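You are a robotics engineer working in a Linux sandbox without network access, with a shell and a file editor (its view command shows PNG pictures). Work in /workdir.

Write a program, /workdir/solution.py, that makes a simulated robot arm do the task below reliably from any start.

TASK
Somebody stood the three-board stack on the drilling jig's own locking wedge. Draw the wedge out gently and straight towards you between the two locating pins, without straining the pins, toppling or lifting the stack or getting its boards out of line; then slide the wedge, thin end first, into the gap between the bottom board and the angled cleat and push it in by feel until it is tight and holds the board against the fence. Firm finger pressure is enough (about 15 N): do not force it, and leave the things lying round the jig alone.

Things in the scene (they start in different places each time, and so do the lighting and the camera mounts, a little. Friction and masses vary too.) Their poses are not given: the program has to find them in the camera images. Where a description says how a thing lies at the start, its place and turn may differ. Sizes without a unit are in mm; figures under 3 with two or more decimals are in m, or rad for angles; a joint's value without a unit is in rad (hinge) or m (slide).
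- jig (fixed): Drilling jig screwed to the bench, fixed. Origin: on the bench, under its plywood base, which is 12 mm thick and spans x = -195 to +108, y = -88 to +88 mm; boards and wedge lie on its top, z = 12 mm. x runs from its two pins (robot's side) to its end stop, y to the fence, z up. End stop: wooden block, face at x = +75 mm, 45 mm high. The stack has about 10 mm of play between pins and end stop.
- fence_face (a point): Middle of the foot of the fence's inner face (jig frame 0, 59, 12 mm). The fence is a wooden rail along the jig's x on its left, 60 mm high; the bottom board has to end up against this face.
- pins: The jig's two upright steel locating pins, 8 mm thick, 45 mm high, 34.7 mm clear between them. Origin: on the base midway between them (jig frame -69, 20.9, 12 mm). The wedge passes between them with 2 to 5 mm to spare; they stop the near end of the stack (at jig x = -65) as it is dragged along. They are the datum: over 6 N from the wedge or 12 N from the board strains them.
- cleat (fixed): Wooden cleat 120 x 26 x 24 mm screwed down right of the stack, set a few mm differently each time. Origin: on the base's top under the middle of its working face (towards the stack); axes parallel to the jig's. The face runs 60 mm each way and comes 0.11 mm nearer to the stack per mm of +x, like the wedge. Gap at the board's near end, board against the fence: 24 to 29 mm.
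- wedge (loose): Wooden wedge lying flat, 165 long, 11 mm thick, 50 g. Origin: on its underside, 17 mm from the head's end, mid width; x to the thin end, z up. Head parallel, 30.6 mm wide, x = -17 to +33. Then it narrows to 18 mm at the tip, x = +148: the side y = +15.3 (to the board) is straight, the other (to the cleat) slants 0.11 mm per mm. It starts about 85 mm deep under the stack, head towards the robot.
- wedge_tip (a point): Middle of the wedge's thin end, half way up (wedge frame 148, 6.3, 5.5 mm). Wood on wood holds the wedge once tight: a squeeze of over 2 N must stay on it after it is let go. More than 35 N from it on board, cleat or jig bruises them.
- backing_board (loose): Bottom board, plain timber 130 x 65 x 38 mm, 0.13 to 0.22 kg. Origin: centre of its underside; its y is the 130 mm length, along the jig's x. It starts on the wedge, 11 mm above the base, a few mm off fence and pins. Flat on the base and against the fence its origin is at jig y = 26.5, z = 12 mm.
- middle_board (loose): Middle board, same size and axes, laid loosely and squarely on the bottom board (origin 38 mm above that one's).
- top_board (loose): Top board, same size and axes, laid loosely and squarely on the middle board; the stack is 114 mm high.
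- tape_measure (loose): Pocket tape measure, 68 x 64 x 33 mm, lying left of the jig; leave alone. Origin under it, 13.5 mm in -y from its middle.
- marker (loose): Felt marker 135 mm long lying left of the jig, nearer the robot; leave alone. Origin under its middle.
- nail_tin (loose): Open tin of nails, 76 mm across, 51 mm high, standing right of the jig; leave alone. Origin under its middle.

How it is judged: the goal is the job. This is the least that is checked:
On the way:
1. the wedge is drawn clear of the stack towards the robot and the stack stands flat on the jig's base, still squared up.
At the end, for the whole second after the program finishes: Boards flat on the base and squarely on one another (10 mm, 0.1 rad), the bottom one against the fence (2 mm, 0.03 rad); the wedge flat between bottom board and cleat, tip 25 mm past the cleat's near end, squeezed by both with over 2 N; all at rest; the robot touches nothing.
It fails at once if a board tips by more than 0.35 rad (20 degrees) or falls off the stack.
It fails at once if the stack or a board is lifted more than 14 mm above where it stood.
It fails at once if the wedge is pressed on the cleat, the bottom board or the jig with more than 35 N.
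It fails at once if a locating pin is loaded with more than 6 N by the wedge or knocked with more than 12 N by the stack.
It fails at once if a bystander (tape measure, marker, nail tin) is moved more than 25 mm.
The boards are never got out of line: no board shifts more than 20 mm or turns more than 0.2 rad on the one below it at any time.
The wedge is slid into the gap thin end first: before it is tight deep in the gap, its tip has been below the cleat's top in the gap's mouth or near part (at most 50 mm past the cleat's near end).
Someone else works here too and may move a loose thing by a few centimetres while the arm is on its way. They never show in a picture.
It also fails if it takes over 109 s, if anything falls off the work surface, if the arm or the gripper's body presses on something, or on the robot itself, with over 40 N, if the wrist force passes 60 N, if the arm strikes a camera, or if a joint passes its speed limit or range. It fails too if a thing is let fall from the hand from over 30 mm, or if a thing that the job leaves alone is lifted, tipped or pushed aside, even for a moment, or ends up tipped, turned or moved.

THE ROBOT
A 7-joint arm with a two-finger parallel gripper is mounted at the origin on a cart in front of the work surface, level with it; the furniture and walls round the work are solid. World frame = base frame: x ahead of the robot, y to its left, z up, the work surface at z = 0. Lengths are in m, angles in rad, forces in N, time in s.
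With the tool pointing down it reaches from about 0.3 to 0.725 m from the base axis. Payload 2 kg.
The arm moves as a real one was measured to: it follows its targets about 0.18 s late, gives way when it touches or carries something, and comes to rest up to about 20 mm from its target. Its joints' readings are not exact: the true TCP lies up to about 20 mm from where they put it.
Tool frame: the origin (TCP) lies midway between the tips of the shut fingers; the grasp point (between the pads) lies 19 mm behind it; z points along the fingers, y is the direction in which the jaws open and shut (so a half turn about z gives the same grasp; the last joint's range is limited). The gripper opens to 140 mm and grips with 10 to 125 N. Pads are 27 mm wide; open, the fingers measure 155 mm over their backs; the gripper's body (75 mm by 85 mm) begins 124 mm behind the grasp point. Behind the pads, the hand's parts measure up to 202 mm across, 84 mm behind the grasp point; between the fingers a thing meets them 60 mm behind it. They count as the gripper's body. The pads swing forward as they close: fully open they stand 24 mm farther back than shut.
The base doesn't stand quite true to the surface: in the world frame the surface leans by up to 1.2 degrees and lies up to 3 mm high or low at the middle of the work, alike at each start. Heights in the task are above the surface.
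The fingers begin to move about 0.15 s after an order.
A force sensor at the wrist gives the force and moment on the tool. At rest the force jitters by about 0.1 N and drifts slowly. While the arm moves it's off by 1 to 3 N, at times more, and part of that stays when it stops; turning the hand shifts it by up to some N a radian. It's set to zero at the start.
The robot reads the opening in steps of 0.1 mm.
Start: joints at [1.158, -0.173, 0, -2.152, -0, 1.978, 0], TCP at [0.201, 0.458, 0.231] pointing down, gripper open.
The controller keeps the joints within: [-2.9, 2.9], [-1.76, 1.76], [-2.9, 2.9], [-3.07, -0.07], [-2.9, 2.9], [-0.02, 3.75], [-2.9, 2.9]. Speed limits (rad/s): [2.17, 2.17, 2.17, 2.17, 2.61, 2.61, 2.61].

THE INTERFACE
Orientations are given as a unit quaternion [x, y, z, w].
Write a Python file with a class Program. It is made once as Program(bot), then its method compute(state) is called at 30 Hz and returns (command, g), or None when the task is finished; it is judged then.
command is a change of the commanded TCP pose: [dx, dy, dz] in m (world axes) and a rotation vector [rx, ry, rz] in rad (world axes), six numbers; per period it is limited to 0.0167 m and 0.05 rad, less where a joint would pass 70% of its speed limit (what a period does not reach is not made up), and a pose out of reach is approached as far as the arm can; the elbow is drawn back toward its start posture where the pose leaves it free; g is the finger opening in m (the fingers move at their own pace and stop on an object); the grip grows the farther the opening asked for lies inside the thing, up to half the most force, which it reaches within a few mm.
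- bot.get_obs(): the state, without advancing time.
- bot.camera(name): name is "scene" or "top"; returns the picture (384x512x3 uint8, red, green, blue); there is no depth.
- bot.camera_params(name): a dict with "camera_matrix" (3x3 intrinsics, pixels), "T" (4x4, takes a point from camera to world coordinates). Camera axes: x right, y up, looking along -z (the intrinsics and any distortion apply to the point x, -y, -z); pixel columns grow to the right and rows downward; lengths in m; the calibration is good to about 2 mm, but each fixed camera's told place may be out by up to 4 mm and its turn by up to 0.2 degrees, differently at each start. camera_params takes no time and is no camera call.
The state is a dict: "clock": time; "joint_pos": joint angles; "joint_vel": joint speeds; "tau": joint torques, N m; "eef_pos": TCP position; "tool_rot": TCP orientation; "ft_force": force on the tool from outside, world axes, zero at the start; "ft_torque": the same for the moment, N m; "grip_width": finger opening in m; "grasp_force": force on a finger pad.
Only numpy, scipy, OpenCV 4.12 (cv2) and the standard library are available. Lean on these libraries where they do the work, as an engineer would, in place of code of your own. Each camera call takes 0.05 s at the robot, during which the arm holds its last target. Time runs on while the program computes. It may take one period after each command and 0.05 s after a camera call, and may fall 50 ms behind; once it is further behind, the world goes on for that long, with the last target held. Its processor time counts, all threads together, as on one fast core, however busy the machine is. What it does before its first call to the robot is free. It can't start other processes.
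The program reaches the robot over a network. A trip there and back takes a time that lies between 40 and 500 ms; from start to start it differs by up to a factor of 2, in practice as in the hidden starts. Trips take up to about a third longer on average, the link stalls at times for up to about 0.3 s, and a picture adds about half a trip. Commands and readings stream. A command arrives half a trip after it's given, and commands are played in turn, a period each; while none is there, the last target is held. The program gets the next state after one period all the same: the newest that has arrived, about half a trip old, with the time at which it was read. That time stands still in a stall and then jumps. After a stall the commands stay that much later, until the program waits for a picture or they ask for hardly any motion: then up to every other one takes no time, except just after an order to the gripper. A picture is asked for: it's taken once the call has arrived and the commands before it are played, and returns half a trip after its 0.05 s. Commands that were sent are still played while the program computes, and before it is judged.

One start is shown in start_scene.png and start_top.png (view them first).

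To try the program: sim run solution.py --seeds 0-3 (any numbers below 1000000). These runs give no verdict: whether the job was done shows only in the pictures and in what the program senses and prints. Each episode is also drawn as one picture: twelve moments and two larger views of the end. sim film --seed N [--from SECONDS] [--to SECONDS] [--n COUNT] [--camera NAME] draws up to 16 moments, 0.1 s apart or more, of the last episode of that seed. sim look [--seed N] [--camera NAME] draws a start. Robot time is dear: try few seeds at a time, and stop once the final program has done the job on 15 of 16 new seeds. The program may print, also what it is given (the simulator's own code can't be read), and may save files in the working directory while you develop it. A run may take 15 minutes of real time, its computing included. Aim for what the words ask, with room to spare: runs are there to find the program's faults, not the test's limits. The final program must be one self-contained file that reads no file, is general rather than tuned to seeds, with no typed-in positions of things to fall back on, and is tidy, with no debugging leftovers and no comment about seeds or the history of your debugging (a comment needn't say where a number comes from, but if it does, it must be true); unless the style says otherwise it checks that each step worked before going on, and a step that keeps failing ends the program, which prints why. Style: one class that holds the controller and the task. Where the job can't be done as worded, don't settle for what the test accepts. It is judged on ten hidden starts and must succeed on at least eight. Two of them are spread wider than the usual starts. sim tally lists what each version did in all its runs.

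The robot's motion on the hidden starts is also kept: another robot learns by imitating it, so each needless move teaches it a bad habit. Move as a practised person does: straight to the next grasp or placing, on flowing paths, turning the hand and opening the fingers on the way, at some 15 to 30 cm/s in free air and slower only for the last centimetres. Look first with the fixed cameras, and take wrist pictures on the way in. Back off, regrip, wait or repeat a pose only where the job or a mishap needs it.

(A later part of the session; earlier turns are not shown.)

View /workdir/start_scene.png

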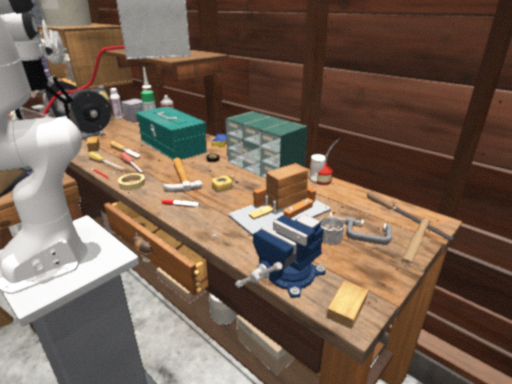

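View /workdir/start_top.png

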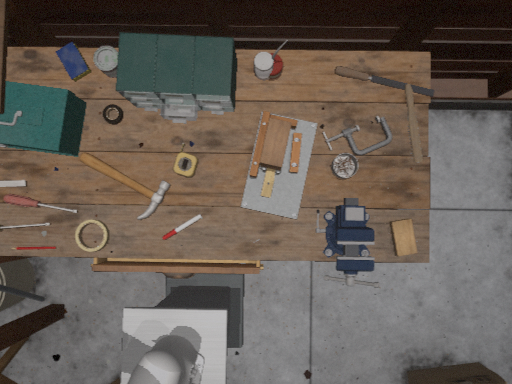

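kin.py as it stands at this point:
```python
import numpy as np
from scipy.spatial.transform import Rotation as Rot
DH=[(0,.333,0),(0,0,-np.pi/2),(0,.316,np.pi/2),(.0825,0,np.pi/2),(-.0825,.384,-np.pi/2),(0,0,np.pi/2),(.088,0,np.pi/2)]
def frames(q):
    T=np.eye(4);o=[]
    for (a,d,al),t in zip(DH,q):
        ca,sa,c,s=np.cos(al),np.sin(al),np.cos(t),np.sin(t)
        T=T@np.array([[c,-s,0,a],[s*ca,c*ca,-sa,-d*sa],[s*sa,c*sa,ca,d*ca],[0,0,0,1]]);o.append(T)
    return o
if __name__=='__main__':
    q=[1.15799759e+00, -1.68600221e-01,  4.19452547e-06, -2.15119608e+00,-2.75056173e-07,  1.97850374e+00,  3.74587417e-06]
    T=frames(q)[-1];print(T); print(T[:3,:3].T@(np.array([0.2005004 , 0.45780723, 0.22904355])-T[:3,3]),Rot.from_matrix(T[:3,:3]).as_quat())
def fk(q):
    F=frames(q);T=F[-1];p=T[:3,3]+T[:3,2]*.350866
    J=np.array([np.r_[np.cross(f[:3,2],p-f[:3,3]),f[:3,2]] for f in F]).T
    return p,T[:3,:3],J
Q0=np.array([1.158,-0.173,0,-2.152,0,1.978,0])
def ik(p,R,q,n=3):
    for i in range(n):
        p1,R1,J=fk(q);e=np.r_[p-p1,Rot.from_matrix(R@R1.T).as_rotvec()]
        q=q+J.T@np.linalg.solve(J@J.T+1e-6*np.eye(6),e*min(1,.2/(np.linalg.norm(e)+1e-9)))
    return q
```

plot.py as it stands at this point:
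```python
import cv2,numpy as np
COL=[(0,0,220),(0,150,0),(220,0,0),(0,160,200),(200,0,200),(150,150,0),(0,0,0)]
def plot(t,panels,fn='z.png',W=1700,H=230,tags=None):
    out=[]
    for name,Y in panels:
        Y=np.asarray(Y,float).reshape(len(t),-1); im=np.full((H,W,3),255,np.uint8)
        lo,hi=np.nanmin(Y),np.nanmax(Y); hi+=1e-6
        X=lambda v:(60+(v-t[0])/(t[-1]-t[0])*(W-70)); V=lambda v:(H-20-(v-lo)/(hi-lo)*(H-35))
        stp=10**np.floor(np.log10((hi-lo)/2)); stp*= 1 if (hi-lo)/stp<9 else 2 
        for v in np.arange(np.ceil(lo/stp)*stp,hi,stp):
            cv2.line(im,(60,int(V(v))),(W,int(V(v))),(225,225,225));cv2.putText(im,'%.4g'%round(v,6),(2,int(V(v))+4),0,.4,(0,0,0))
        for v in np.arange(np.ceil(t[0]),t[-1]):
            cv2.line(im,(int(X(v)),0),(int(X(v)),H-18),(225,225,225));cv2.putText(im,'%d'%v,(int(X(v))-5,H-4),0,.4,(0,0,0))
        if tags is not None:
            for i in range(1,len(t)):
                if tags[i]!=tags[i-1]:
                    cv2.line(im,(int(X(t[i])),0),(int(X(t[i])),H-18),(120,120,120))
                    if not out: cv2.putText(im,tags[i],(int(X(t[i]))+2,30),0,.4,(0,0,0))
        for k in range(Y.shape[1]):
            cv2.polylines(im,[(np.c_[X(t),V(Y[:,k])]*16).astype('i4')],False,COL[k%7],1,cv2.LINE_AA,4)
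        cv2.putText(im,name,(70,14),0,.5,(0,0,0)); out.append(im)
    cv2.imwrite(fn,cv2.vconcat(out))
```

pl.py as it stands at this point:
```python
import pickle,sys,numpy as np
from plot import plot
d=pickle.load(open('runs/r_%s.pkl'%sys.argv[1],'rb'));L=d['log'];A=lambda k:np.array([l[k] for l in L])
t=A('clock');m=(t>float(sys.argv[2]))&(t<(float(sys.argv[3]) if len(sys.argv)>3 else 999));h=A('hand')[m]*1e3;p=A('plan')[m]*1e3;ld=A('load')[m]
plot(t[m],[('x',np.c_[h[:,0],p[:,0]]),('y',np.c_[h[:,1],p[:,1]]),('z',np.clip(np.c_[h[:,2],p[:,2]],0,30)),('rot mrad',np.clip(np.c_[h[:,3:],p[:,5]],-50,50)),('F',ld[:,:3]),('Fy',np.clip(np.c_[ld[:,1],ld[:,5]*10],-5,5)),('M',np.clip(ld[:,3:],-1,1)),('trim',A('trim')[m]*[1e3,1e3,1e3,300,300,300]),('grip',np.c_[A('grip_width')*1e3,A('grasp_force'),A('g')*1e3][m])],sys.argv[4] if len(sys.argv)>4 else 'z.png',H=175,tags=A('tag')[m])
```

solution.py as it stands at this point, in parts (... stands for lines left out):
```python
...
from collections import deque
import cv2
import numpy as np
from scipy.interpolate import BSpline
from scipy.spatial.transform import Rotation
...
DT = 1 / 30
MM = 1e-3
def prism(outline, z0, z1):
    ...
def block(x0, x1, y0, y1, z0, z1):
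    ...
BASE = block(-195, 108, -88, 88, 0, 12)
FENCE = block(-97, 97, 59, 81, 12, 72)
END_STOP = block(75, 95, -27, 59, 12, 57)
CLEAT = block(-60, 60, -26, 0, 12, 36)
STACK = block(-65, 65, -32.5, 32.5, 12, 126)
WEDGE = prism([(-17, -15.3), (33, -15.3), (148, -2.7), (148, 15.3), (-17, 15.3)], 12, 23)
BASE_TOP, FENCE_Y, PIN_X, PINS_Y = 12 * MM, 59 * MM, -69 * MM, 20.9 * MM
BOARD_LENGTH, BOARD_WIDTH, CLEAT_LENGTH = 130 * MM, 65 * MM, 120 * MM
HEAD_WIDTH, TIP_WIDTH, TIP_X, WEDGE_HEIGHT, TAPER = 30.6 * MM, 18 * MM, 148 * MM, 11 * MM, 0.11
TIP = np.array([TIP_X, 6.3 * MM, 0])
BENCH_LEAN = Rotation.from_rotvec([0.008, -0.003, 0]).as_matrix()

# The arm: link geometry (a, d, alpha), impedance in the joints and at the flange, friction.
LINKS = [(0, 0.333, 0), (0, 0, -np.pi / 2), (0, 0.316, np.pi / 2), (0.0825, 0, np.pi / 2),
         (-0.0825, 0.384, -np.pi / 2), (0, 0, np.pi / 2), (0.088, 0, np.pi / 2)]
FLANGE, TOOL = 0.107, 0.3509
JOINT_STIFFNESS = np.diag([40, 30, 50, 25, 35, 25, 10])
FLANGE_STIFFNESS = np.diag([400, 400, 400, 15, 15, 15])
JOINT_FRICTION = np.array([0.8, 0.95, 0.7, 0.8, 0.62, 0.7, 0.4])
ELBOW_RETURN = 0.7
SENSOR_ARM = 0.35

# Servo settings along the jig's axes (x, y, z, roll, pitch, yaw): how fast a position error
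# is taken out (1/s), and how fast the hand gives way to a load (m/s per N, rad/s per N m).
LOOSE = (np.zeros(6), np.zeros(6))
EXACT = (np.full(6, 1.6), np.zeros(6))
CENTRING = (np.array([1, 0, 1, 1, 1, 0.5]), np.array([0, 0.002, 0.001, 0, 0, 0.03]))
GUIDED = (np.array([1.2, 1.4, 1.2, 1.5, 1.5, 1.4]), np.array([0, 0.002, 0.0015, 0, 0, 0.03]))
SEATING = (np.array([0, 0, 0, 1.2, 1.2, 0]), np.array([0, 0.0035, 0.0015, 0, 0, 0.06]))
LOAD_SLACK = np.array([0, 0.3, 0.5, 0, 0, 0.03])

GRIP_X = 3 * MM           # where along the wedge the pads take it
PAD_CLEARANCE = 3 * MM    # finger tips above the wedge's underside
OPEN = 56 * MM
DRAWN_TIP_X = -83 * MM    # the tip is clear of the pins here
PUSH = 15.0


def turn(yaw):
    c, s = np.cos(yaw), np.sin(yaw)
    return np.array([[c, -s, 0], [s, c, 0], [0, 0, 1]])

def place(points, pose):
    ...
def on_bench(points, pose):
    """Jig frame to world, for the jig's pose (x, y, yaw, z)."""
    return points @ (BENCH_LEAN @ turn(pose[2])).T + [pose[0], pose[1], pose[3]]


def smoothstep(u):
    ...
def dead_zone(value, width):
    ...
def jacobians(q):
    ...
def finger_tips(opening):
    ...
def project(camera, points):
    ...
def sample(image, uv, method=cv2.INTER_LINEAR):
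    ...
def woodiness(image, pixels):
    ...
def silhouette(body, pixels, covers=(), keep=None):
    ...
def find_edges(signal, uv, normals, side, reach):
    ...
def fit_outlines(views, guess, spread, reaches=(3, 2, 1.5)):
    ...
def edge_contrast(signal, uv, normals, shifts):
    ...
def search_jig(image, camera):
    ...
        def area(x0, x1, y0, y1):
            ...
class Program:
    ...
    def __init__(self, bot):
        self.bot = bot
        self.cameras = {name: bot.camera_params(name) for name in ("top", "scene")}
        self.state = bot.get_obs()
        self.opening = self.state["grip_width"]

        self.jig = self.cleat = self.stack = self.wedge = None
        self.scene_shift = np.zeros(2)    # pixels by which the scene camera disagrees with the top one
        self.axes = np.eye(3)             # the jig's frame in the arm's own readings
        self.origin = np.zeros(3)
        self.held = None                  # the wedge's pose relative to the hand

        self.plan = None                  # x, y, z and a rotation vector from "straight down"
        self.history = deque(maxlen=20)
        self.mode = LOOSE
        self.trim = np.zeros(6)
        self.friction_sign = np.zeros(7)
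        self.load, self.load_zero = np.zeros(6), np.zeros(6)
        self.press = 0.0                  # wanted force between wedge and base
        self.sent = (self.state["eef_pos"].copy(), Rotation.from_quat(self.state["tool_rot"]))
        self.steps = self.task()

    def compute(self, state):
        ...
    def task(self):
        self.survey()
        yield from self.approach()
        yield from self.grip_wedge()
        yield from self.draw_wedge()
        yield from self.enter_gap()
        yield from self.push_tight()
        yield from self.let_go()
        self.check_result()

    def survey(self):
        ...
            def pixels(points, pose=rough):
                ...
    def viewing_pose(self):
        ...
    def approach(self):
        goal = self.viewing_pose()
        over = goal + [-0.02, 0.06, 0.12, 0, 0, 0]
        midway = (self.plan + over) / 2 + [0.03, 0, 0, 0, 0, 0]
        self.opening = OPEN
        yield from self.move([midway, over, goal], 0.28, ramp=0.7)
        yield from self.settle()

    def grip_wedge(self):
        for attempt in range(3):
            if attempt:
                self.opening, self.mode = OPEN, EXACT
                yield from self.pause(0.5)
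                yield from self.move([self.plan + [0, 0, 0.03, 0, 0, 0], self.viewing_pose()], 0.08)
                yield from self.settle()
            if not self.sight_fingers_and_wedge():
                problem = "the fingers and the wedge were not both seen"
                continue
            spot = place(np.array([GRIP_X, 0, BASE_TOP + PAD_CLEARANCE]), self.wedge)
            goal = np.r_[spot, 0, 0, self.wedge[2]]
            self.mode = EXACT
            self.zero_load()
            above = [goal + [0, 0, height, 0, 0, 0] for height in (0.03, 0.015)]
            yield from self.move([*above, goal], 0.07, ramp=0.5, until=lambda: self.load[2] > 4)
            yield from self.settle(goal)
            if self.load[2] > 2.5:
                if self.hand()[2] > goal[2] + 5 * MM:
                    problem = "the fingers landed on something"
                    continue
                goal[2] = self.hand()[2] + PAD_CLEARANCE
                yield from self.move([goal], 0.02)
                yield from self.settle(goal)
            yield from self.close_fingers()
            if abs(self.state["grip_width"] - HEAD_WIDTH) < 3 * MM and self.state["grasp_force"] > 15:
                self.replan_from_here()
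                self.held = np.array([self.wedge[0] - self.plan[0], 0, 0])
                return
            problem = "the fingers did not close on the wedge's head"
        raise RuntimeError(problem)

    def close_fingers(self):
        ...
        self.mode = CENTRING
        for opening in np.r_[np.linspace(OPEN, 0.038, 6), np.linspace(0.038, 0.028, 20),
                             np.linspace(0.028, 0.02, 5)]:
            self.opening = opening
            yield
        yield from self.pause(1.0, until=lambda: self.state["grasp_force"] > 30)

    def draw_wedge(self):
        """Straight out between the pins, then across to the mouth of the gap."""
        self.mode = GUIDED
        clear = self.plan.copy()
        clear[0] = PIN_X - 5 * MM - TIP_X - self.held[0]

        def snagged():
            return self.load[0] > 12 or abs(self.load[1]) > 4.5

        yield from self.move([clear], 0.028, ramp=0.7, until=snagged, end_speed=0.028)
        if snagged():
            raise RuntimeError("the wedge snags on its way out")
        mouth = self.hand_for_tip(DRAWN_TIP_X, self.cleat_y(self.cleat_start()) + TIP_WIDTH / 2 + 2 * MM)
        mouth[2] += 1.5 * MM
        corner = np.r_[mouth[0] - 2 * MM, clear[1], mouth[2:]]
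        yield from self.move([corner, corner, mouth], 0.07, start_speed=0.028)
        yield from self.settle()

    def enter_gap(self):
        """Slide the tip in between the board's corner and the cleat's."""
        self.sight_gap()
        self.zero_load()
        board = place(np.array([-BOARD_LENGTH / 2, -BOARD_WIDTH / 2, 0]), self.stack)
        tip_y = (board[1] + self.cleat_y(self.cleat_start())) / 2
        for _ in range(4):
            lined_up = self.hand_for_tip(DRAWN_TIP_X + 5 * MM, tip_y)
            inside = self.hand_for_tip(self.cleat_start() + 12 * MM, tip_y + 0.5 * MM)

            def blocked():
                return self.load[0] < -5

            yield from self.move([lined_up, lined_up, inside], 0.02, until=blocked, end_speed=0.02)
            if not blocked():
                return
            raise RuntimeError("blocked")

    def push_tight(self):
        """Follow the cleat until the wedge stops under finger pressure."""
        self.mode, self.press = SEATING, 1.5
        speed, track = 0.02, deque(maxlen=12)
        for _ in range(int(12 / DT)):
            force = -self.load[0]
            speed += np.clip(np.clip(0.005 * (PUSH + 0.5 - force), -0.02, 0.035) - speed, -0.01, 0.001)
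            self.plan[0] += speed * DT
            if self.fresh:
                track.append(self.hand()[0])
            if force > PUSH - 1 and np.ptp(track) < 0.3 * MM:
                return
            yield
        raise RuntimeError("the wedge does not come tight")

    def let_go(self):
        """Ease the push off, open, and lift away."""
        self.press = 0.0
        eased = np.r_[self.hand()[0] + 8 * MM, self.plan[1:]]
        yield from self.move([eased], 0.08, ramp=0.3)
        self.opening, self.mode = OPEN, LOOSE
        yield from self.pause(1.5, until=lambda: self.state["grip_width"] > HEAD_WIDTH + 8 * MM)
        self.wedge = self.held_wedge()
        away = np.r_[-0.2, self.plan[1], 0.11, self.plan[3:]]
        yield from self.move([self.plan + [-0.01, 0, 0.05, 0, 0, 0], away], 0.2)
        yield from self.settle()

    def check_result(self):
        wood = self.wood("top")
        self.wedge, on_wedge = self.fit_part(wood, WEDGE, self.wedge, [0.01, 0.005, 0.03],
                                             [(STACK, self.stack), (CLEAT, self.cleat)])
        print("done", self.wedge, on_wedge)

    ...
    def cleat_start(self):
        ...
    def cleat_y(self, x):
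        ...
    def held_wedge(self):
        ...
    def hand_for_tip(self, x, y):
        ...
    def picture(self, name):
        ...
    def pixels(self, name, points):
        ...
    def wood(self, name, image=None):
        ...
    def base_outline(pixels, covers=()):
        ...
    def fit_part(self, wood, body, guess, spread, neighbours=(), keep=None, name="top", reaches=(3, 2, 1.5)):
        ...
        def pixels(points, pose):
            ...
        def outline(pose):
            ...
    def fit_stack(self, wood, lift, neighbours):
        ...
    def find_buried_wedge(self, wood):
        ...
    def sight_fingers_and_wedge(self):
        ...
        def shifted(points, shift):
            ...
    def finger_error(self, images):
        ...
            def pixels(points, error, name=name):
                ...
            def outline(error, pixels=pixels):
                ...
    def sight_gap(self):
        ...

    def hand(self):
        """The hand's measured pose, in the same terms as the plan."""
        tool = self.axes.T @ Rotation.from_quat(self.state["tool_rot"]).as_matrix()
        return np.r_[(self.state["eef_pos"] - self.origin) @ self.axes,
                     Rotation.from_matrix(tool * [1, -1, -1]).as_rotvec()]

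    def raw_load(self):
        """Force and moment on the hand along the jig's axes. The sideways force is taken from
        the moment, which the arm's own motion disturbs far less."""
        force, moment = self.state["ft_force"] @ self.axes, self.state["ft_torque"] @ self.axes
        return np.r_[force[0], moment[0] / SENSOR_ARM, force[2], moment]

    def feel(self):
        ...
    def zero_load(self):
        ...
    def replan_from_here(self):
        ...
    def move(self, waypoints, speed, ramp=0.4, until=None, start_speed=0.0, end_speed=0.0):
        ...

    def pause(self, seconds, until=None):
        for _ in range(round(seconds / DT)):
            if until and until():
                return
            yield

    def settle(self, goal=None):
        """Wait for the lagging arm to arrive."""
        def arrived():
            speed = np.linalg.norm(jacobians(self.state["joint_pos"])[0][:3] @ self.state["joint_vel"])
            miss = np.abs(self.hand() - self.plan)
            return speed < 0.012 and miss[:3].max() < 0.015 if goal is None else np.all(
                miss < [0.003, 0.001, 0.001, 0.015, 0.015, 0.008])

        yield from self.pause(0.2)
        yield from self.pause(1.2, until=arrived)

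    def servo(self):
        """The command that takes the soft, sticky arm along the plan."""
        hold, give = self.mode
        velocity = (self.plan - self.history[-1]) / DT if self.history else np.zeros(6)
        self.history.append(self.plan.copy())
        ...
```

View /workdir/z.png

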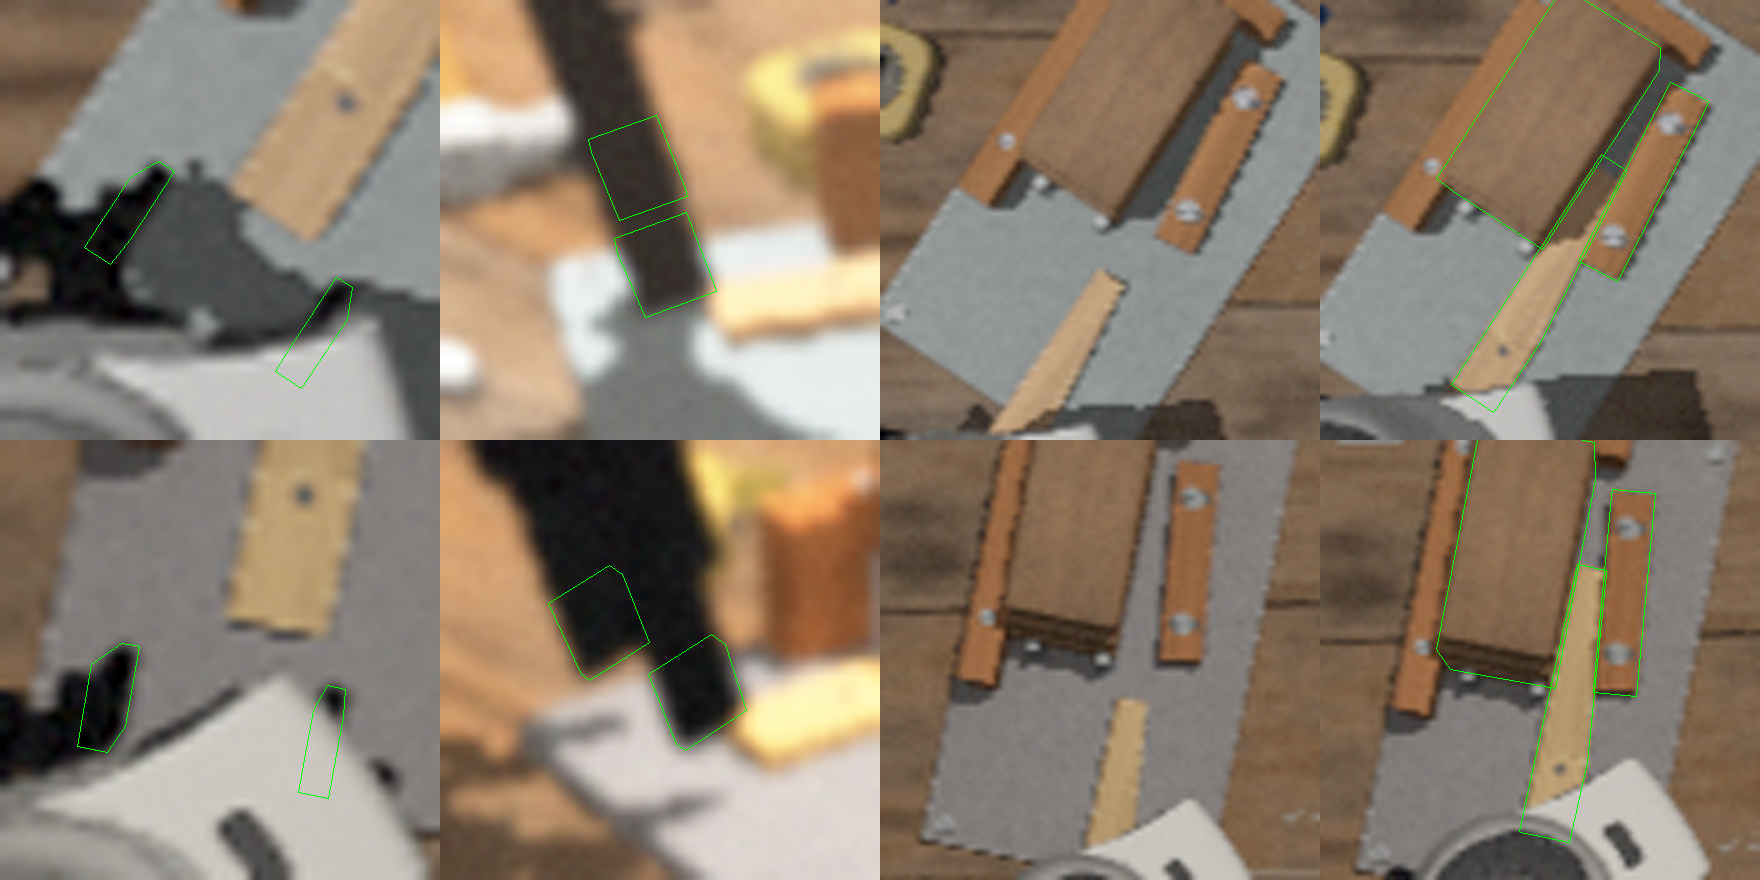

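```bash
cd /workdir; cat > mock.py <<'E'
"""my own stand-in for the arm, from the identified model"""
from kin import *
from collections import deque
MASS=[4.97,.65,3.23,3.59,1.23,1.67,.74,1.2]
COM=np.array([[0,0,-.05],[0,-.03,0],[.028,.039,-.067],[-.053,.104,.027],[-.012,.041,-.038],[.06,-.014,-.01],[.01,0,.062],[0,0,.19]])
KQ=np.diag([40,30,50,25,35,25,10.]);KX=np.diag([400.]*3+[15]*3);DQ=np.diag([4.5,7.5,5.5,5,3.5,2,1.]);DX=np.diag([37.]*3+[2]*3)
FR=np.array([.8,1.,.65,.95,.69,.78,.45])
class Arm:
    def __init__(s,delay=9,env=None,fs=1.,sag=1.5):
        s.q=Q0.copy();s.qc=Q0.copy();s.v=np.zeros(7);s.t=0;s.cq=deque([np.zeros(6)]*(delay-4));s.env=env;s.fs=fs;s.sag=sag;s.W=np.zeros(6);s.fr=np.zeros(7)
        s.pc,s.Rc,_=fk(Q0);s.oq=deque([s.read()]*3)
    def read(s):
        p,R,J=fk(s.q);W=s.W
        return dict(clock=s.t,joint_pos=s.q.copy(),joint_vel=s.v+np.random.randn(7)*.003,eef_pos=p,tool_rot=Rot.from_matrix(R).as_quat(),ft_force=W[:3]+np.random.randn(3)*.2,ft_torque=W[3:]+np.cross(R[:,2]*.35,W[:3]),grip_width=getattr(s,'w',.14),grasp_force=getattr(s,'gf',0))
    def step(s,c):
        s.cq.append(c);c=s.cq.popleft()
        s.pc=s.pc+c[:3];s.Rc=Rot.from_rotvec(c[3:]).as_matrix()@s.Rc
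        J=fk(s.qc)[2];N=np.eye(7)-np.linalg.pinv(J)@J;q0=s.qc
        s.qc=ik(s.pc,s.Rc,s.qc-N[:,2]*.7*s.qc[2]/30,2)
        F=frames(s.q);p,R,J=fk(s.q);Jf=J.copy();Jf[:3]+=np.cross(J[3:].T,-.244*R[:,2]).T
        Z=np.array([f[:3,2] for f in F]);O=np.array([f[:3,3] for f in F]);M=np.eye(7)*.1
        for k in range(8):
            f=F[min(k,6)];c=f[:3,3]+f[:3,:3]@COM[k];m=(np.arange(7)<=k)[:,None]
            Jv=np.cross(Z,c-O)*m;Jw=Z*m;M+=MASS[k]*Jv@Jv.T+.012*Jw@Jw.T*(k<6 or .3)
        K=KQ+Jf.T@KX@Jf;D=DQ+Jf.T@DX@Jf;n=16;h=1/30/n;A=np.linalg.inv(M+h*D);qs=s.q.copy()
        for i in range(n):
            if s.env:
                d=J@(s.q-qs);s.W=s.env(p+d[:3],Rot.from_rotvec(d[3:]).as_matrix()@R,J@s.v,h)
            v=A@(M@s.v+h*(K@(q0+(s.qc-q0)*(i+1)/n-s.q)+J.T@(s.W-[0,0,s.sag,0,0,0])+s.fr))
            for it in range(2):
                for j in range(7):
                    f=min(max(s.fr[j]-v[j]/A[j,j]/h,-FR[j]*s.fs),FR[j]*s.fs);v+=A[:,j]*h*(f-s.fr[j]);s.fr[j]=f
            s.v=v;s.q=s.q+h*v
        s.t+=1/30;s.oq.append(s.read());return s.oq.popleft()
if __name__=='__main__':
    import pickle;from plot import plot
    d=pickle.load(open('runs/r_4619_2652.pkl','rb'));L=d['log'][:230];a=Arm(8);o=[];pp=L[0]['eef_pos'];pR=Rot.from_quat(L[0]['tool_rot'])
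    for i,l in enumerate(L):
        R=Rot.from_quat(l['cR']);st=a.step(np.r_[l['cp']-pp,(R*pR.inv()).as_rotvec()]);pp,pR=l['cp'],R
        if i and L[i]['clock']-L[i-1]['clock']>.3:
            pass
        o.append(np.r_[st['eef_pos'],st['tool_rot']])
    o=np.array(o);P=np.array([l['eef_pos'] for l in L]);C=np.array([l['cp'] for l in L]);ax=L[0]['axes']
    plot(np.arange(229)/30,[('xyz'[k],np.clip(np.c_[((P[1:]-C[-1])@ax)[:,k],((o[:-1]-np.r_[C[-1],0,0,0,0])[:,:3]@ax)[:,k],((C[:-1]-C[-1])@ax)[:,k]]*1e3,-60,60)) for k in range(3)])
E
python mock.py
```

View /workdir/z.png

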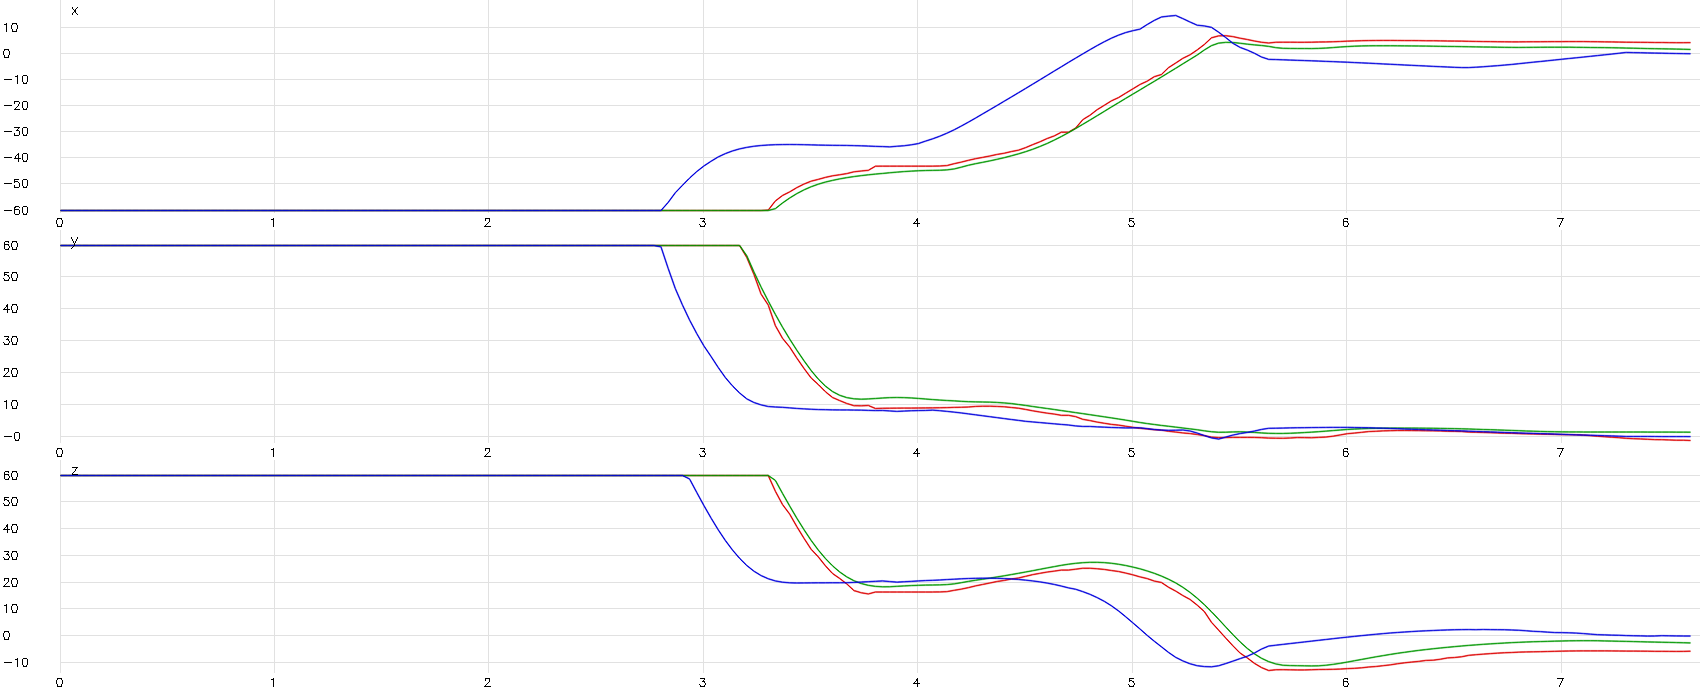

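```bash
cd /workdir; cat > ed1.py <<'E'
import re
s=open('solution.py').read()
def rep(a,b):
    global s
    assert a in s,a
    s=s.replace(a,b)
def method(name,new):
    global s
    m=re.search(r'    def %s\(.*?(?=\n    def |\n    @|\n    # ----|\Z)'%name,s,re.S);assert m,name
    s=s[:m.start()]+new.strip('\n')+'\n'+s[m.end():]
rep("""JOINT_FRICTION = np.array([0.8, 0.95, 0.7, 0.8, 0.62, 0.7, 0.4])
ELBOW_RETURN = 0.7
SENSOR_ARM = 0.35
""","""JOINT_DAMPING = np.diag([4.5, 7.5, 5.5, 5, 3.5, 2, 1])
FLANGE_DAMPING = np.diag([37, 37, 37, 2, 2, 2])
JOINT_FRICTION = np.array([0.72, 0.9, 0.6, 0.85, 0.62, 0.7, 0.41])
ELBOW_RETURN = 0.7        # 1/s at which the arm's own controller draws joint 3 back
SENSOR_ARM = 0.35         # from the TCP up to the point that the moments refer to
DEAD_TIME = 0.33          # from a command to the first reading that shows it
SPRING = 270.0            # N/m of the hand along the jig
""")
rep("""GUIDED = (np.array([1.2, 1.4, 1.2, 1.5, 1.5, 1.4]), np.array([0, 0.002, 0.0015, 0, 0, 0.03]))
SEATING = (np.array([0, 0, 0, 1.2, 1.2, 0]), np.array([0, 0.0035, 0.0015, 0, 0, 0.06]))
""","""DRAWING = (np.array([0, 1.2, 1.2, 1.2, 0.8, 1.2]), np.array([0, 0.002, 0.001, 0, 0, 0.03]))
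GUIDED = (np.full(6, 1.4), np.array([0, 0.002, 0.001, 0, 0, 0.03]))
SEATING = (np.array([0, 0, 0, 1.2, 0.8, 0]), np.array([0, 0.003, 0.001, 0, 0, 0.05]))
""")
rep("""        self.press = 0.0                  # wanted""","""        self.strain = 0.0                 # how far a load holds the hand behind the plan
        self.press = 0.0                  # wanted""")
rep("""            above = [goal + [0, 0, height, 0, 0, 0] for height in (0.03, 0.015)]
            yield from self.move([*above, goal], 0.07, ramp=0.5, until=lambda: self.load[2] > 4)
""","""            above = [goal + [-0.01, 0, 0.025, 0, 0, 0], goal + [0, 0, 0.012, 0, 0, 0]]
            yield from self.move([*above, goal], 0.08, brake=1.0, until=lambda: self.load[2] > 4)
""")
rep('abs(self.state["grip_width"] - HEAD_WIDTH) < 3 * MM and','-6 * MM < self.state["grip_width"] - HEAD_WIDTH < 2 * MM and')
rep("0.28, ramp=0.7)","0.28, ramp=0.6, brake=0.9)")
method('draw_wedge','''
    def draw_wedge(self):
        """Straight out between the pins at a steady pace, then across to the mouth of the gap."""
        self.mode = DRAWING
        drawn = DRAWN_TIP_X - TIP_X - self.held[0]
        speed = 0.0
        for _ in range(round(12 / DT)):
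            if self.hand()[0] < drawn + 15 * MM and self.plan[0] < drawn + 3 * MM:
                break
            if self.load[0] > 20 or abs(self.load[1]) > 5:
                raise RuntimeError("the wedge snags on its way out")
            wanted = np.clip(DRAW_SPEED + 0.5 * (DRAW_SPEED + self.hand_velocity()[0]), 0, 0.04)
            wanted = min(wanted, max(0, 5 * (self.plan[0] - drawn + self.load[0] / SPRING)))
            speed += np.clip(wanted - speed, -0.005, 0.0015)
            self.plan[0] -= speed * DT
            yield
        else:
            raise RuntimeError("the wedge does not come out")
        self.mode = GUIDED
        mouth = self.hand_for_tip(DRAWN_TIP_X, self.cleat_y(self.cleat_start()) + TIP_WIDTH / 2 + 2.5 * MM)
        mouth[2] += HOVER
        corner = np.r_[mouth[0] - 2 * MM, self.plan[1] - 5 * MM, mouth[2:]]
        yield from self.move([corner, mouth], 0.08, start_speed=speed, brake=0.6)
        yield from self.settle()
''')
method('enter_gap','''
    def enter_gap(self):
        """Slide the tip in between the board's corner and the cleat's."""
        aside = 0.0
        for _ in range(4):
            self.sight_gap()
            self.zero_load()
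            board = place(np.array([-BOARD_LENGTH / 2, -BOARD_WIDTH / 2, 0]), self.stack)
            tip_y = (board[1] + self.cleat_y(self.cleat_start())) / 2 + aside
            lined_up = self.hand_for_tip(DRAWN_TIP_X + 4 * MM, tip_y)
            inside = self.hand_for_tip(ENTERED_TIP_X + 10 * MM, tip_y + 0.5 * MM)
            yield from self.move([lined_up, lined_up, inside], ENTRY_SPEED, end_speed=ENTRY_SPEED,
                                 until=lambda: self.load[0] < -3.5)
            tip_x = place(TIP, self.held_wedge())[0]
            if self.load[0] > -3.5 or tip_x > ENTERED_TIP_X:
                return
            on_cleat = abs(tip_x - self.cleat_start()) < abs(tip_x - board[0] - 2 * MM)
            aside += 1.2 * MM if on_cleat else -1.2 * MM
            yield from self.move([self.hand_for_tip(DRAWN_TIP_X, tip_y)], 0.06)
            yield from self.settle()
        raise RuntimeError("the tip does not go into the gap")
''')
method('push_tight','''
    def push_tight(self):
        """Set the wedge down and let the cleat guide it until it stops under finger pressure."""
        self.mode, self.press = SEATING, 1.5
        speed, height, track = ENTRY_SPEED, self.plan[2], deque(maxlen=10)
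        for tick in range(round(12 / DT)):
            force = -self.load[0]
            speed += np.clip(np.clip(0.0045 * (PUSH + 0.5 - force), -0.01, 0.035) - speed, -0.01, 0.001)
            self.plan[0] += speed * DT
            self.plan[2] = height - HOVER * smoothstep(tick * DT / 0.7)
            if self.fresh:
                track.append(self.hand()[0])
            if force > PUSH - 1 and np.ptp(track) < 0.3 * MM:
                return
            yield
        raise RuntimeError("the wedge does not come tight")
''')
method('let_go','''
    def let_go(self):
        """Ease the push off, open, and lift away."""
        self.wedge = self.held_wedge()
        self.mode, self.press = EASING, 0.0
        yield from self.move([np.r_[self.hand()[0] + 10 * MM, self.plan[1:]]], 0.08, ramp=0.3, brake=0.3)
        self.opening = OPEN
        yield from self.pause(1.5, until=lambda: self.state["grip_width"] > HEAD_WIDTH + 5 * MM)
        self.mode = LOOSE
        away = np.r_[-0.2, self.plan[1], 0.11, self.plan[3:]]
        yield from self.move([self.plan + [-0.015, 0, 0.05, 0, 0, 0], away], 0.2)
        yield from self.settle()
''')
rep("LOAD_SLACK =","EASING = (np.zeros(6), np.array([0, 0.001, 0, 0, 0, 0]))\nLOAD_SLACK =")
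rep("PUSH = 15.0","""ENTERED_TIP_X = -50 * MM  # and past the corners of board and cleat here
HOVER = 2 * MM            # the wedge is carried this far above the base
DRAW_SPEED, ENTRY_SPEED = 0.025, 0.02
PUSH = 15.0""")
method('move','''
    def move(self, waypoints, speed, ramp=0.4, brake=0.4, until=None, start_speed=0.0, end_speed=0.0):
        """Follow a spline from the planned pose past the waypoints, ending on the last one."""
        points = np.array([self.plan, *waypoints])
        degree = min(3, len(points) - 1)
        knots = np.r_[[0] * degree, np.linspace(0, 1, len(points) - degree + 1), [1] * degree]
        path = BSpline(knots, points, degree)(np.linspace(0, 1, 200))
        way = np.r_[0, np.cumsum(np.linalg.norm(np.diff(path, axis=0) * POSE_SCALE, axis=1))]
        lost = (ramp * (speed - start_speed) + brake * (speed - end_speed)) / 2
        duration = max((way[-1] + lost) / speed, 0.7 * (ramp + brake))
        t = np.arange(DT / 2, duration, DT)
        rise, fall = smoothstep(t / ramp), smoothstep((duration - t) / brake)
        travel = np.cumsum(speed * rise * fall + start_speed * (1 - rise) + end_speed * (1 - fall))
        for s in travel / travel[-1] * way[-1]:
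            if until and until():
                return
            self.plan = np.array([np.interp(s, way, column) for column in path.T])
            yield
''')
rep("LOAD_SLACK =","POSE_SCALE = np.repeat([1, 0.15], 3)    # a turn counts as the way the wedge's tip goes\nLOAD_SLACK =")
method('settle','''
    def settle(self, goal=None):
        """Wait for the arm to come to rest, or to be right on `goal`."""
        def arrived():
            miss = np.abs(self.hand() - self.plan)
            if goal is None:
                return np.linalg.norm(self.hand_velocity()) < 0.02 and miss[:3].max() < 0.015
            return np.all(miss < [0.003, 0.002, 0.002, 0.02, 0.02, 0.01])

        yield from self.pause(1.2, until=arrived)
''')
rep("    def raw_load(self):",'''    def hand_velocity(self):
        return jacobians(self.state["joint_pos"])[0][:3] @ self.state["joint_vel"] @ self.axes

    def raw_load(self):''')
method('servo','''
    def tracking_error(self):
        """The readings are late by a varying time, so compare them with the nearest recent plan."""
        past = np.array(self.history)[:max(1, len(self.history) - 7)]
        fine = np.linspace(0, len(past) - 1, 60)
        misses = np.array([np.interp(fine, np.arange(len(past)), column) for column in past.T]).T - self.hand()
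        miss = misses[np.linalg.norm(misses * POSE_SCALE, axis=1).argmin()] * POSE_SCALE
        return np.clip(dead_zone(miss, 0.15 * MM), -5 * MM, 5 * MM) / POSE_SCALE

    def servo(self):
        """The command that takes the soft, sticky arm along the plan."""
        hold, give = self.mode
        velocity = (self.plan - self.history[-1]) / DT if self.history else np.zeros(6)
        self.history.append(self.plan.copy())
        calm = 1 / (1 + np.sum((velocity * POSE_SCALE / 0.05) ** 2))
        surplus = dead_zone(self.load - [0, 0, self.press, 0, 0, 0], LOAD_SLACK)
        correction = (calm * hold * self.tracking_error() + give * surplus) * self.fresh
        self.trim += correction * DT

        # Lead the plan by as much as the joints' friction and damping will hold the hand back.
        q = self.state["joint_pos"] + DEAD_TIME * self.state["joint_vel"]
        tcp, flange = jacobians(q)
        tcp = np.kron(np.eye(2), self.axes.T) @ tcp
        inverse = np.linalg.pinv(tcp)
        joint_speeds = inverse @ velocity - (np.eye(7) - inverse @ tcp)[:, 2] * ELBOW_RETURN * q[2]
        heading = (joint_speeds + inverse @ correction) * DT / 0.0015
        self.friction_sign = np.clip(self.friction_sign + np.clip(heading, -0.4, 0.4), -1, 1)
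        drag = 0.8 * (JOINT_DAMPING + flange.T @ FLANGE_DAMPING @ flange) @ joint_speeds
        yielding = tcp @ np.linalg.inv(JOINT_STIFFNESS + flange.T @ FLANGE_STIFFNESS @ flange)
        lead = yielding @ (JOINT_FRICTION * self.friction_sign + drag)

        # Running ahead of a held-back hand would also twist it; turn that into a pure push or pull.
        behind = self.plan[0] - self.hand()[0] - DEAD_TIME * self.hand_velocity()[0]
        self.strain += 0.4 * ((behind if give.any() and not hold[0] else 0) - self.strain)
        bend = yielding @ tcp[0]
        lead[1:] += bend[1:] / bend[0] * self.strain

        target = self.plan + self.trim + lead
        position = self.origin + self.axes @ target[:3]
        rotation = Rotation.from_matrix(self.axes @ Rotation.from_rotvec(target[3:]).as_matrix() * [1, -1, -1])
        shift, twist = position - self.sent[0], (rotation * self.sent[1].inv()).as_rotvec()
        shift *= min(1, 0.015 / (np.linalg.norm(shift) + 1e-12))
        twist *= min(1, 0.04 / (np.linalg.norm(twist) + 1e-12))
        self.sent = (self.sent[0] + shift, Rotation.from_rotvec(twist) * self.sent[1])
        return np.r_[shift, twist]
''')
open('solution.py','w').write(s)
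E
python ed1.py
cat > mrun.py <<'E'
import sys,pickle,numpy as np
from mock import *
ns={};exec(open('solution.py').read()+open('devtail.py').read(),ns);S=type('S',(),ns)
def run(jig=(.573,-.209,-.578),delay=10,fs=1,mu=1.,block=False):
    jig=np.r_[jig,0];ax=ns['BENCH_LEAN']@ns['turn'](jig[2]);o=np.r_[jig[:2],0];E={}
    def env(p,R,v,h):
        x=(p-o)@ax;u=v[:3]@ax;w=v[3:]@ax;r=Rot.from_matrix(ax.T@R*[1,-1,-1]).as_rotvec();W=np.zeros(6)
        if x[2]<.0095:W[2]=8000*(.0095-x[2])
        if a.gf>30:
            if 'x0' not in E:E.update(x0=x.copy(),r0=r.copy(),a=x[0],out=False)
            d=E['x0'][0]-x[0];E['out']|=d>.09
            W[2]=max(0,4000*(E['x0'][2]-x[2]));f=.3+W[2]*.7
            if not E['out']:
                f+=mu*np.interp(d,[0,.005,.008,.047,.049,.086,.088],[3.5,3.5,8,11,4,4,0]);W[4]=np.clip(-8*(r[1]-E['r0'][1]),-.5,.5)
            elif x[0]>-.16:
                f+=np.interp(x[0],[-.16,-.159,-.15,-.147],[0,5,6,30]);W[4]=np.clip(-8*(r[1]-E['r0'][1]),-.5,.5)
                W[1]=3000*(-.0215-x[1])*min(1,(x[0]+.16)/.01);W[5]=30*(.008-r[2])*min(1,(x[0]+.16)/.01)
            E['a']=np.clip(E['a'],x[0]-f/1e4,x[0]+f/1e4);W[0]=1e4*(E['a']-x[0])
        return np.r_[ax@W[:3],ax@W[3:]]
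    a=Arm(delay,env,fs,3.);a.gf=0;a.w=.14
    cams=pickle.load(open('runs/r_4596_2537.pkl','rb'))['cams'];cams['top']['T'][:2,3]=[.46,-.26]
    class Bot:
        st=a.read()
        def get_obs(s):return s.st
        def camera_params(s,n):return cams[n]
    b=Bot()
    def wait(s,n):
        for i in range(n):b.st=a.step(np.zeros(6))
        s.state=b.st
    class P(ns['Program']):
        def survey(s):
            s.jig=jig;s.cleat=np.array([0,-.025,.11]);s.stack=np.array([0,.0245,0,0]);s.wedge=np.array([-.127,.02,0]);s.axes=ax;s.origin=o;s.plan=s.hand()
        def sight_fingers_and_wedge(s):wait(s,22);s.replan_from_here();return True
        def sight_gap(s):wait(s,12)
        def check_result(s):pass
    p=P(b);gq=deque([.14]*(delay+4))
    while True:
        r=p.compute(b.st)
        if r is None:break
        gq.append(r[1]);g=gq.popleft();a.w=max(g,.0265) ;a.gf=np.clip((.0306-g)*1.5e4,0,61);b.st=a.step(r[0])
if __name__=='__main__': run(**eval('dict(%s)'%' '.join(sys.argv[1:])))
E
time python mrun.py && python pl.py 4600_2600 3.5
```

View /workdir/z.png

```text
id 4600_2600 jig [ 573. -209. -578.    0.] cleat [  0. -25. 110.] stack [ 0.  24.5  0.   0. ] wedge [-151.6  -21.5    5.6]

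real	0m9.548s
user	0m7.884s
sys	0m0.754s
```

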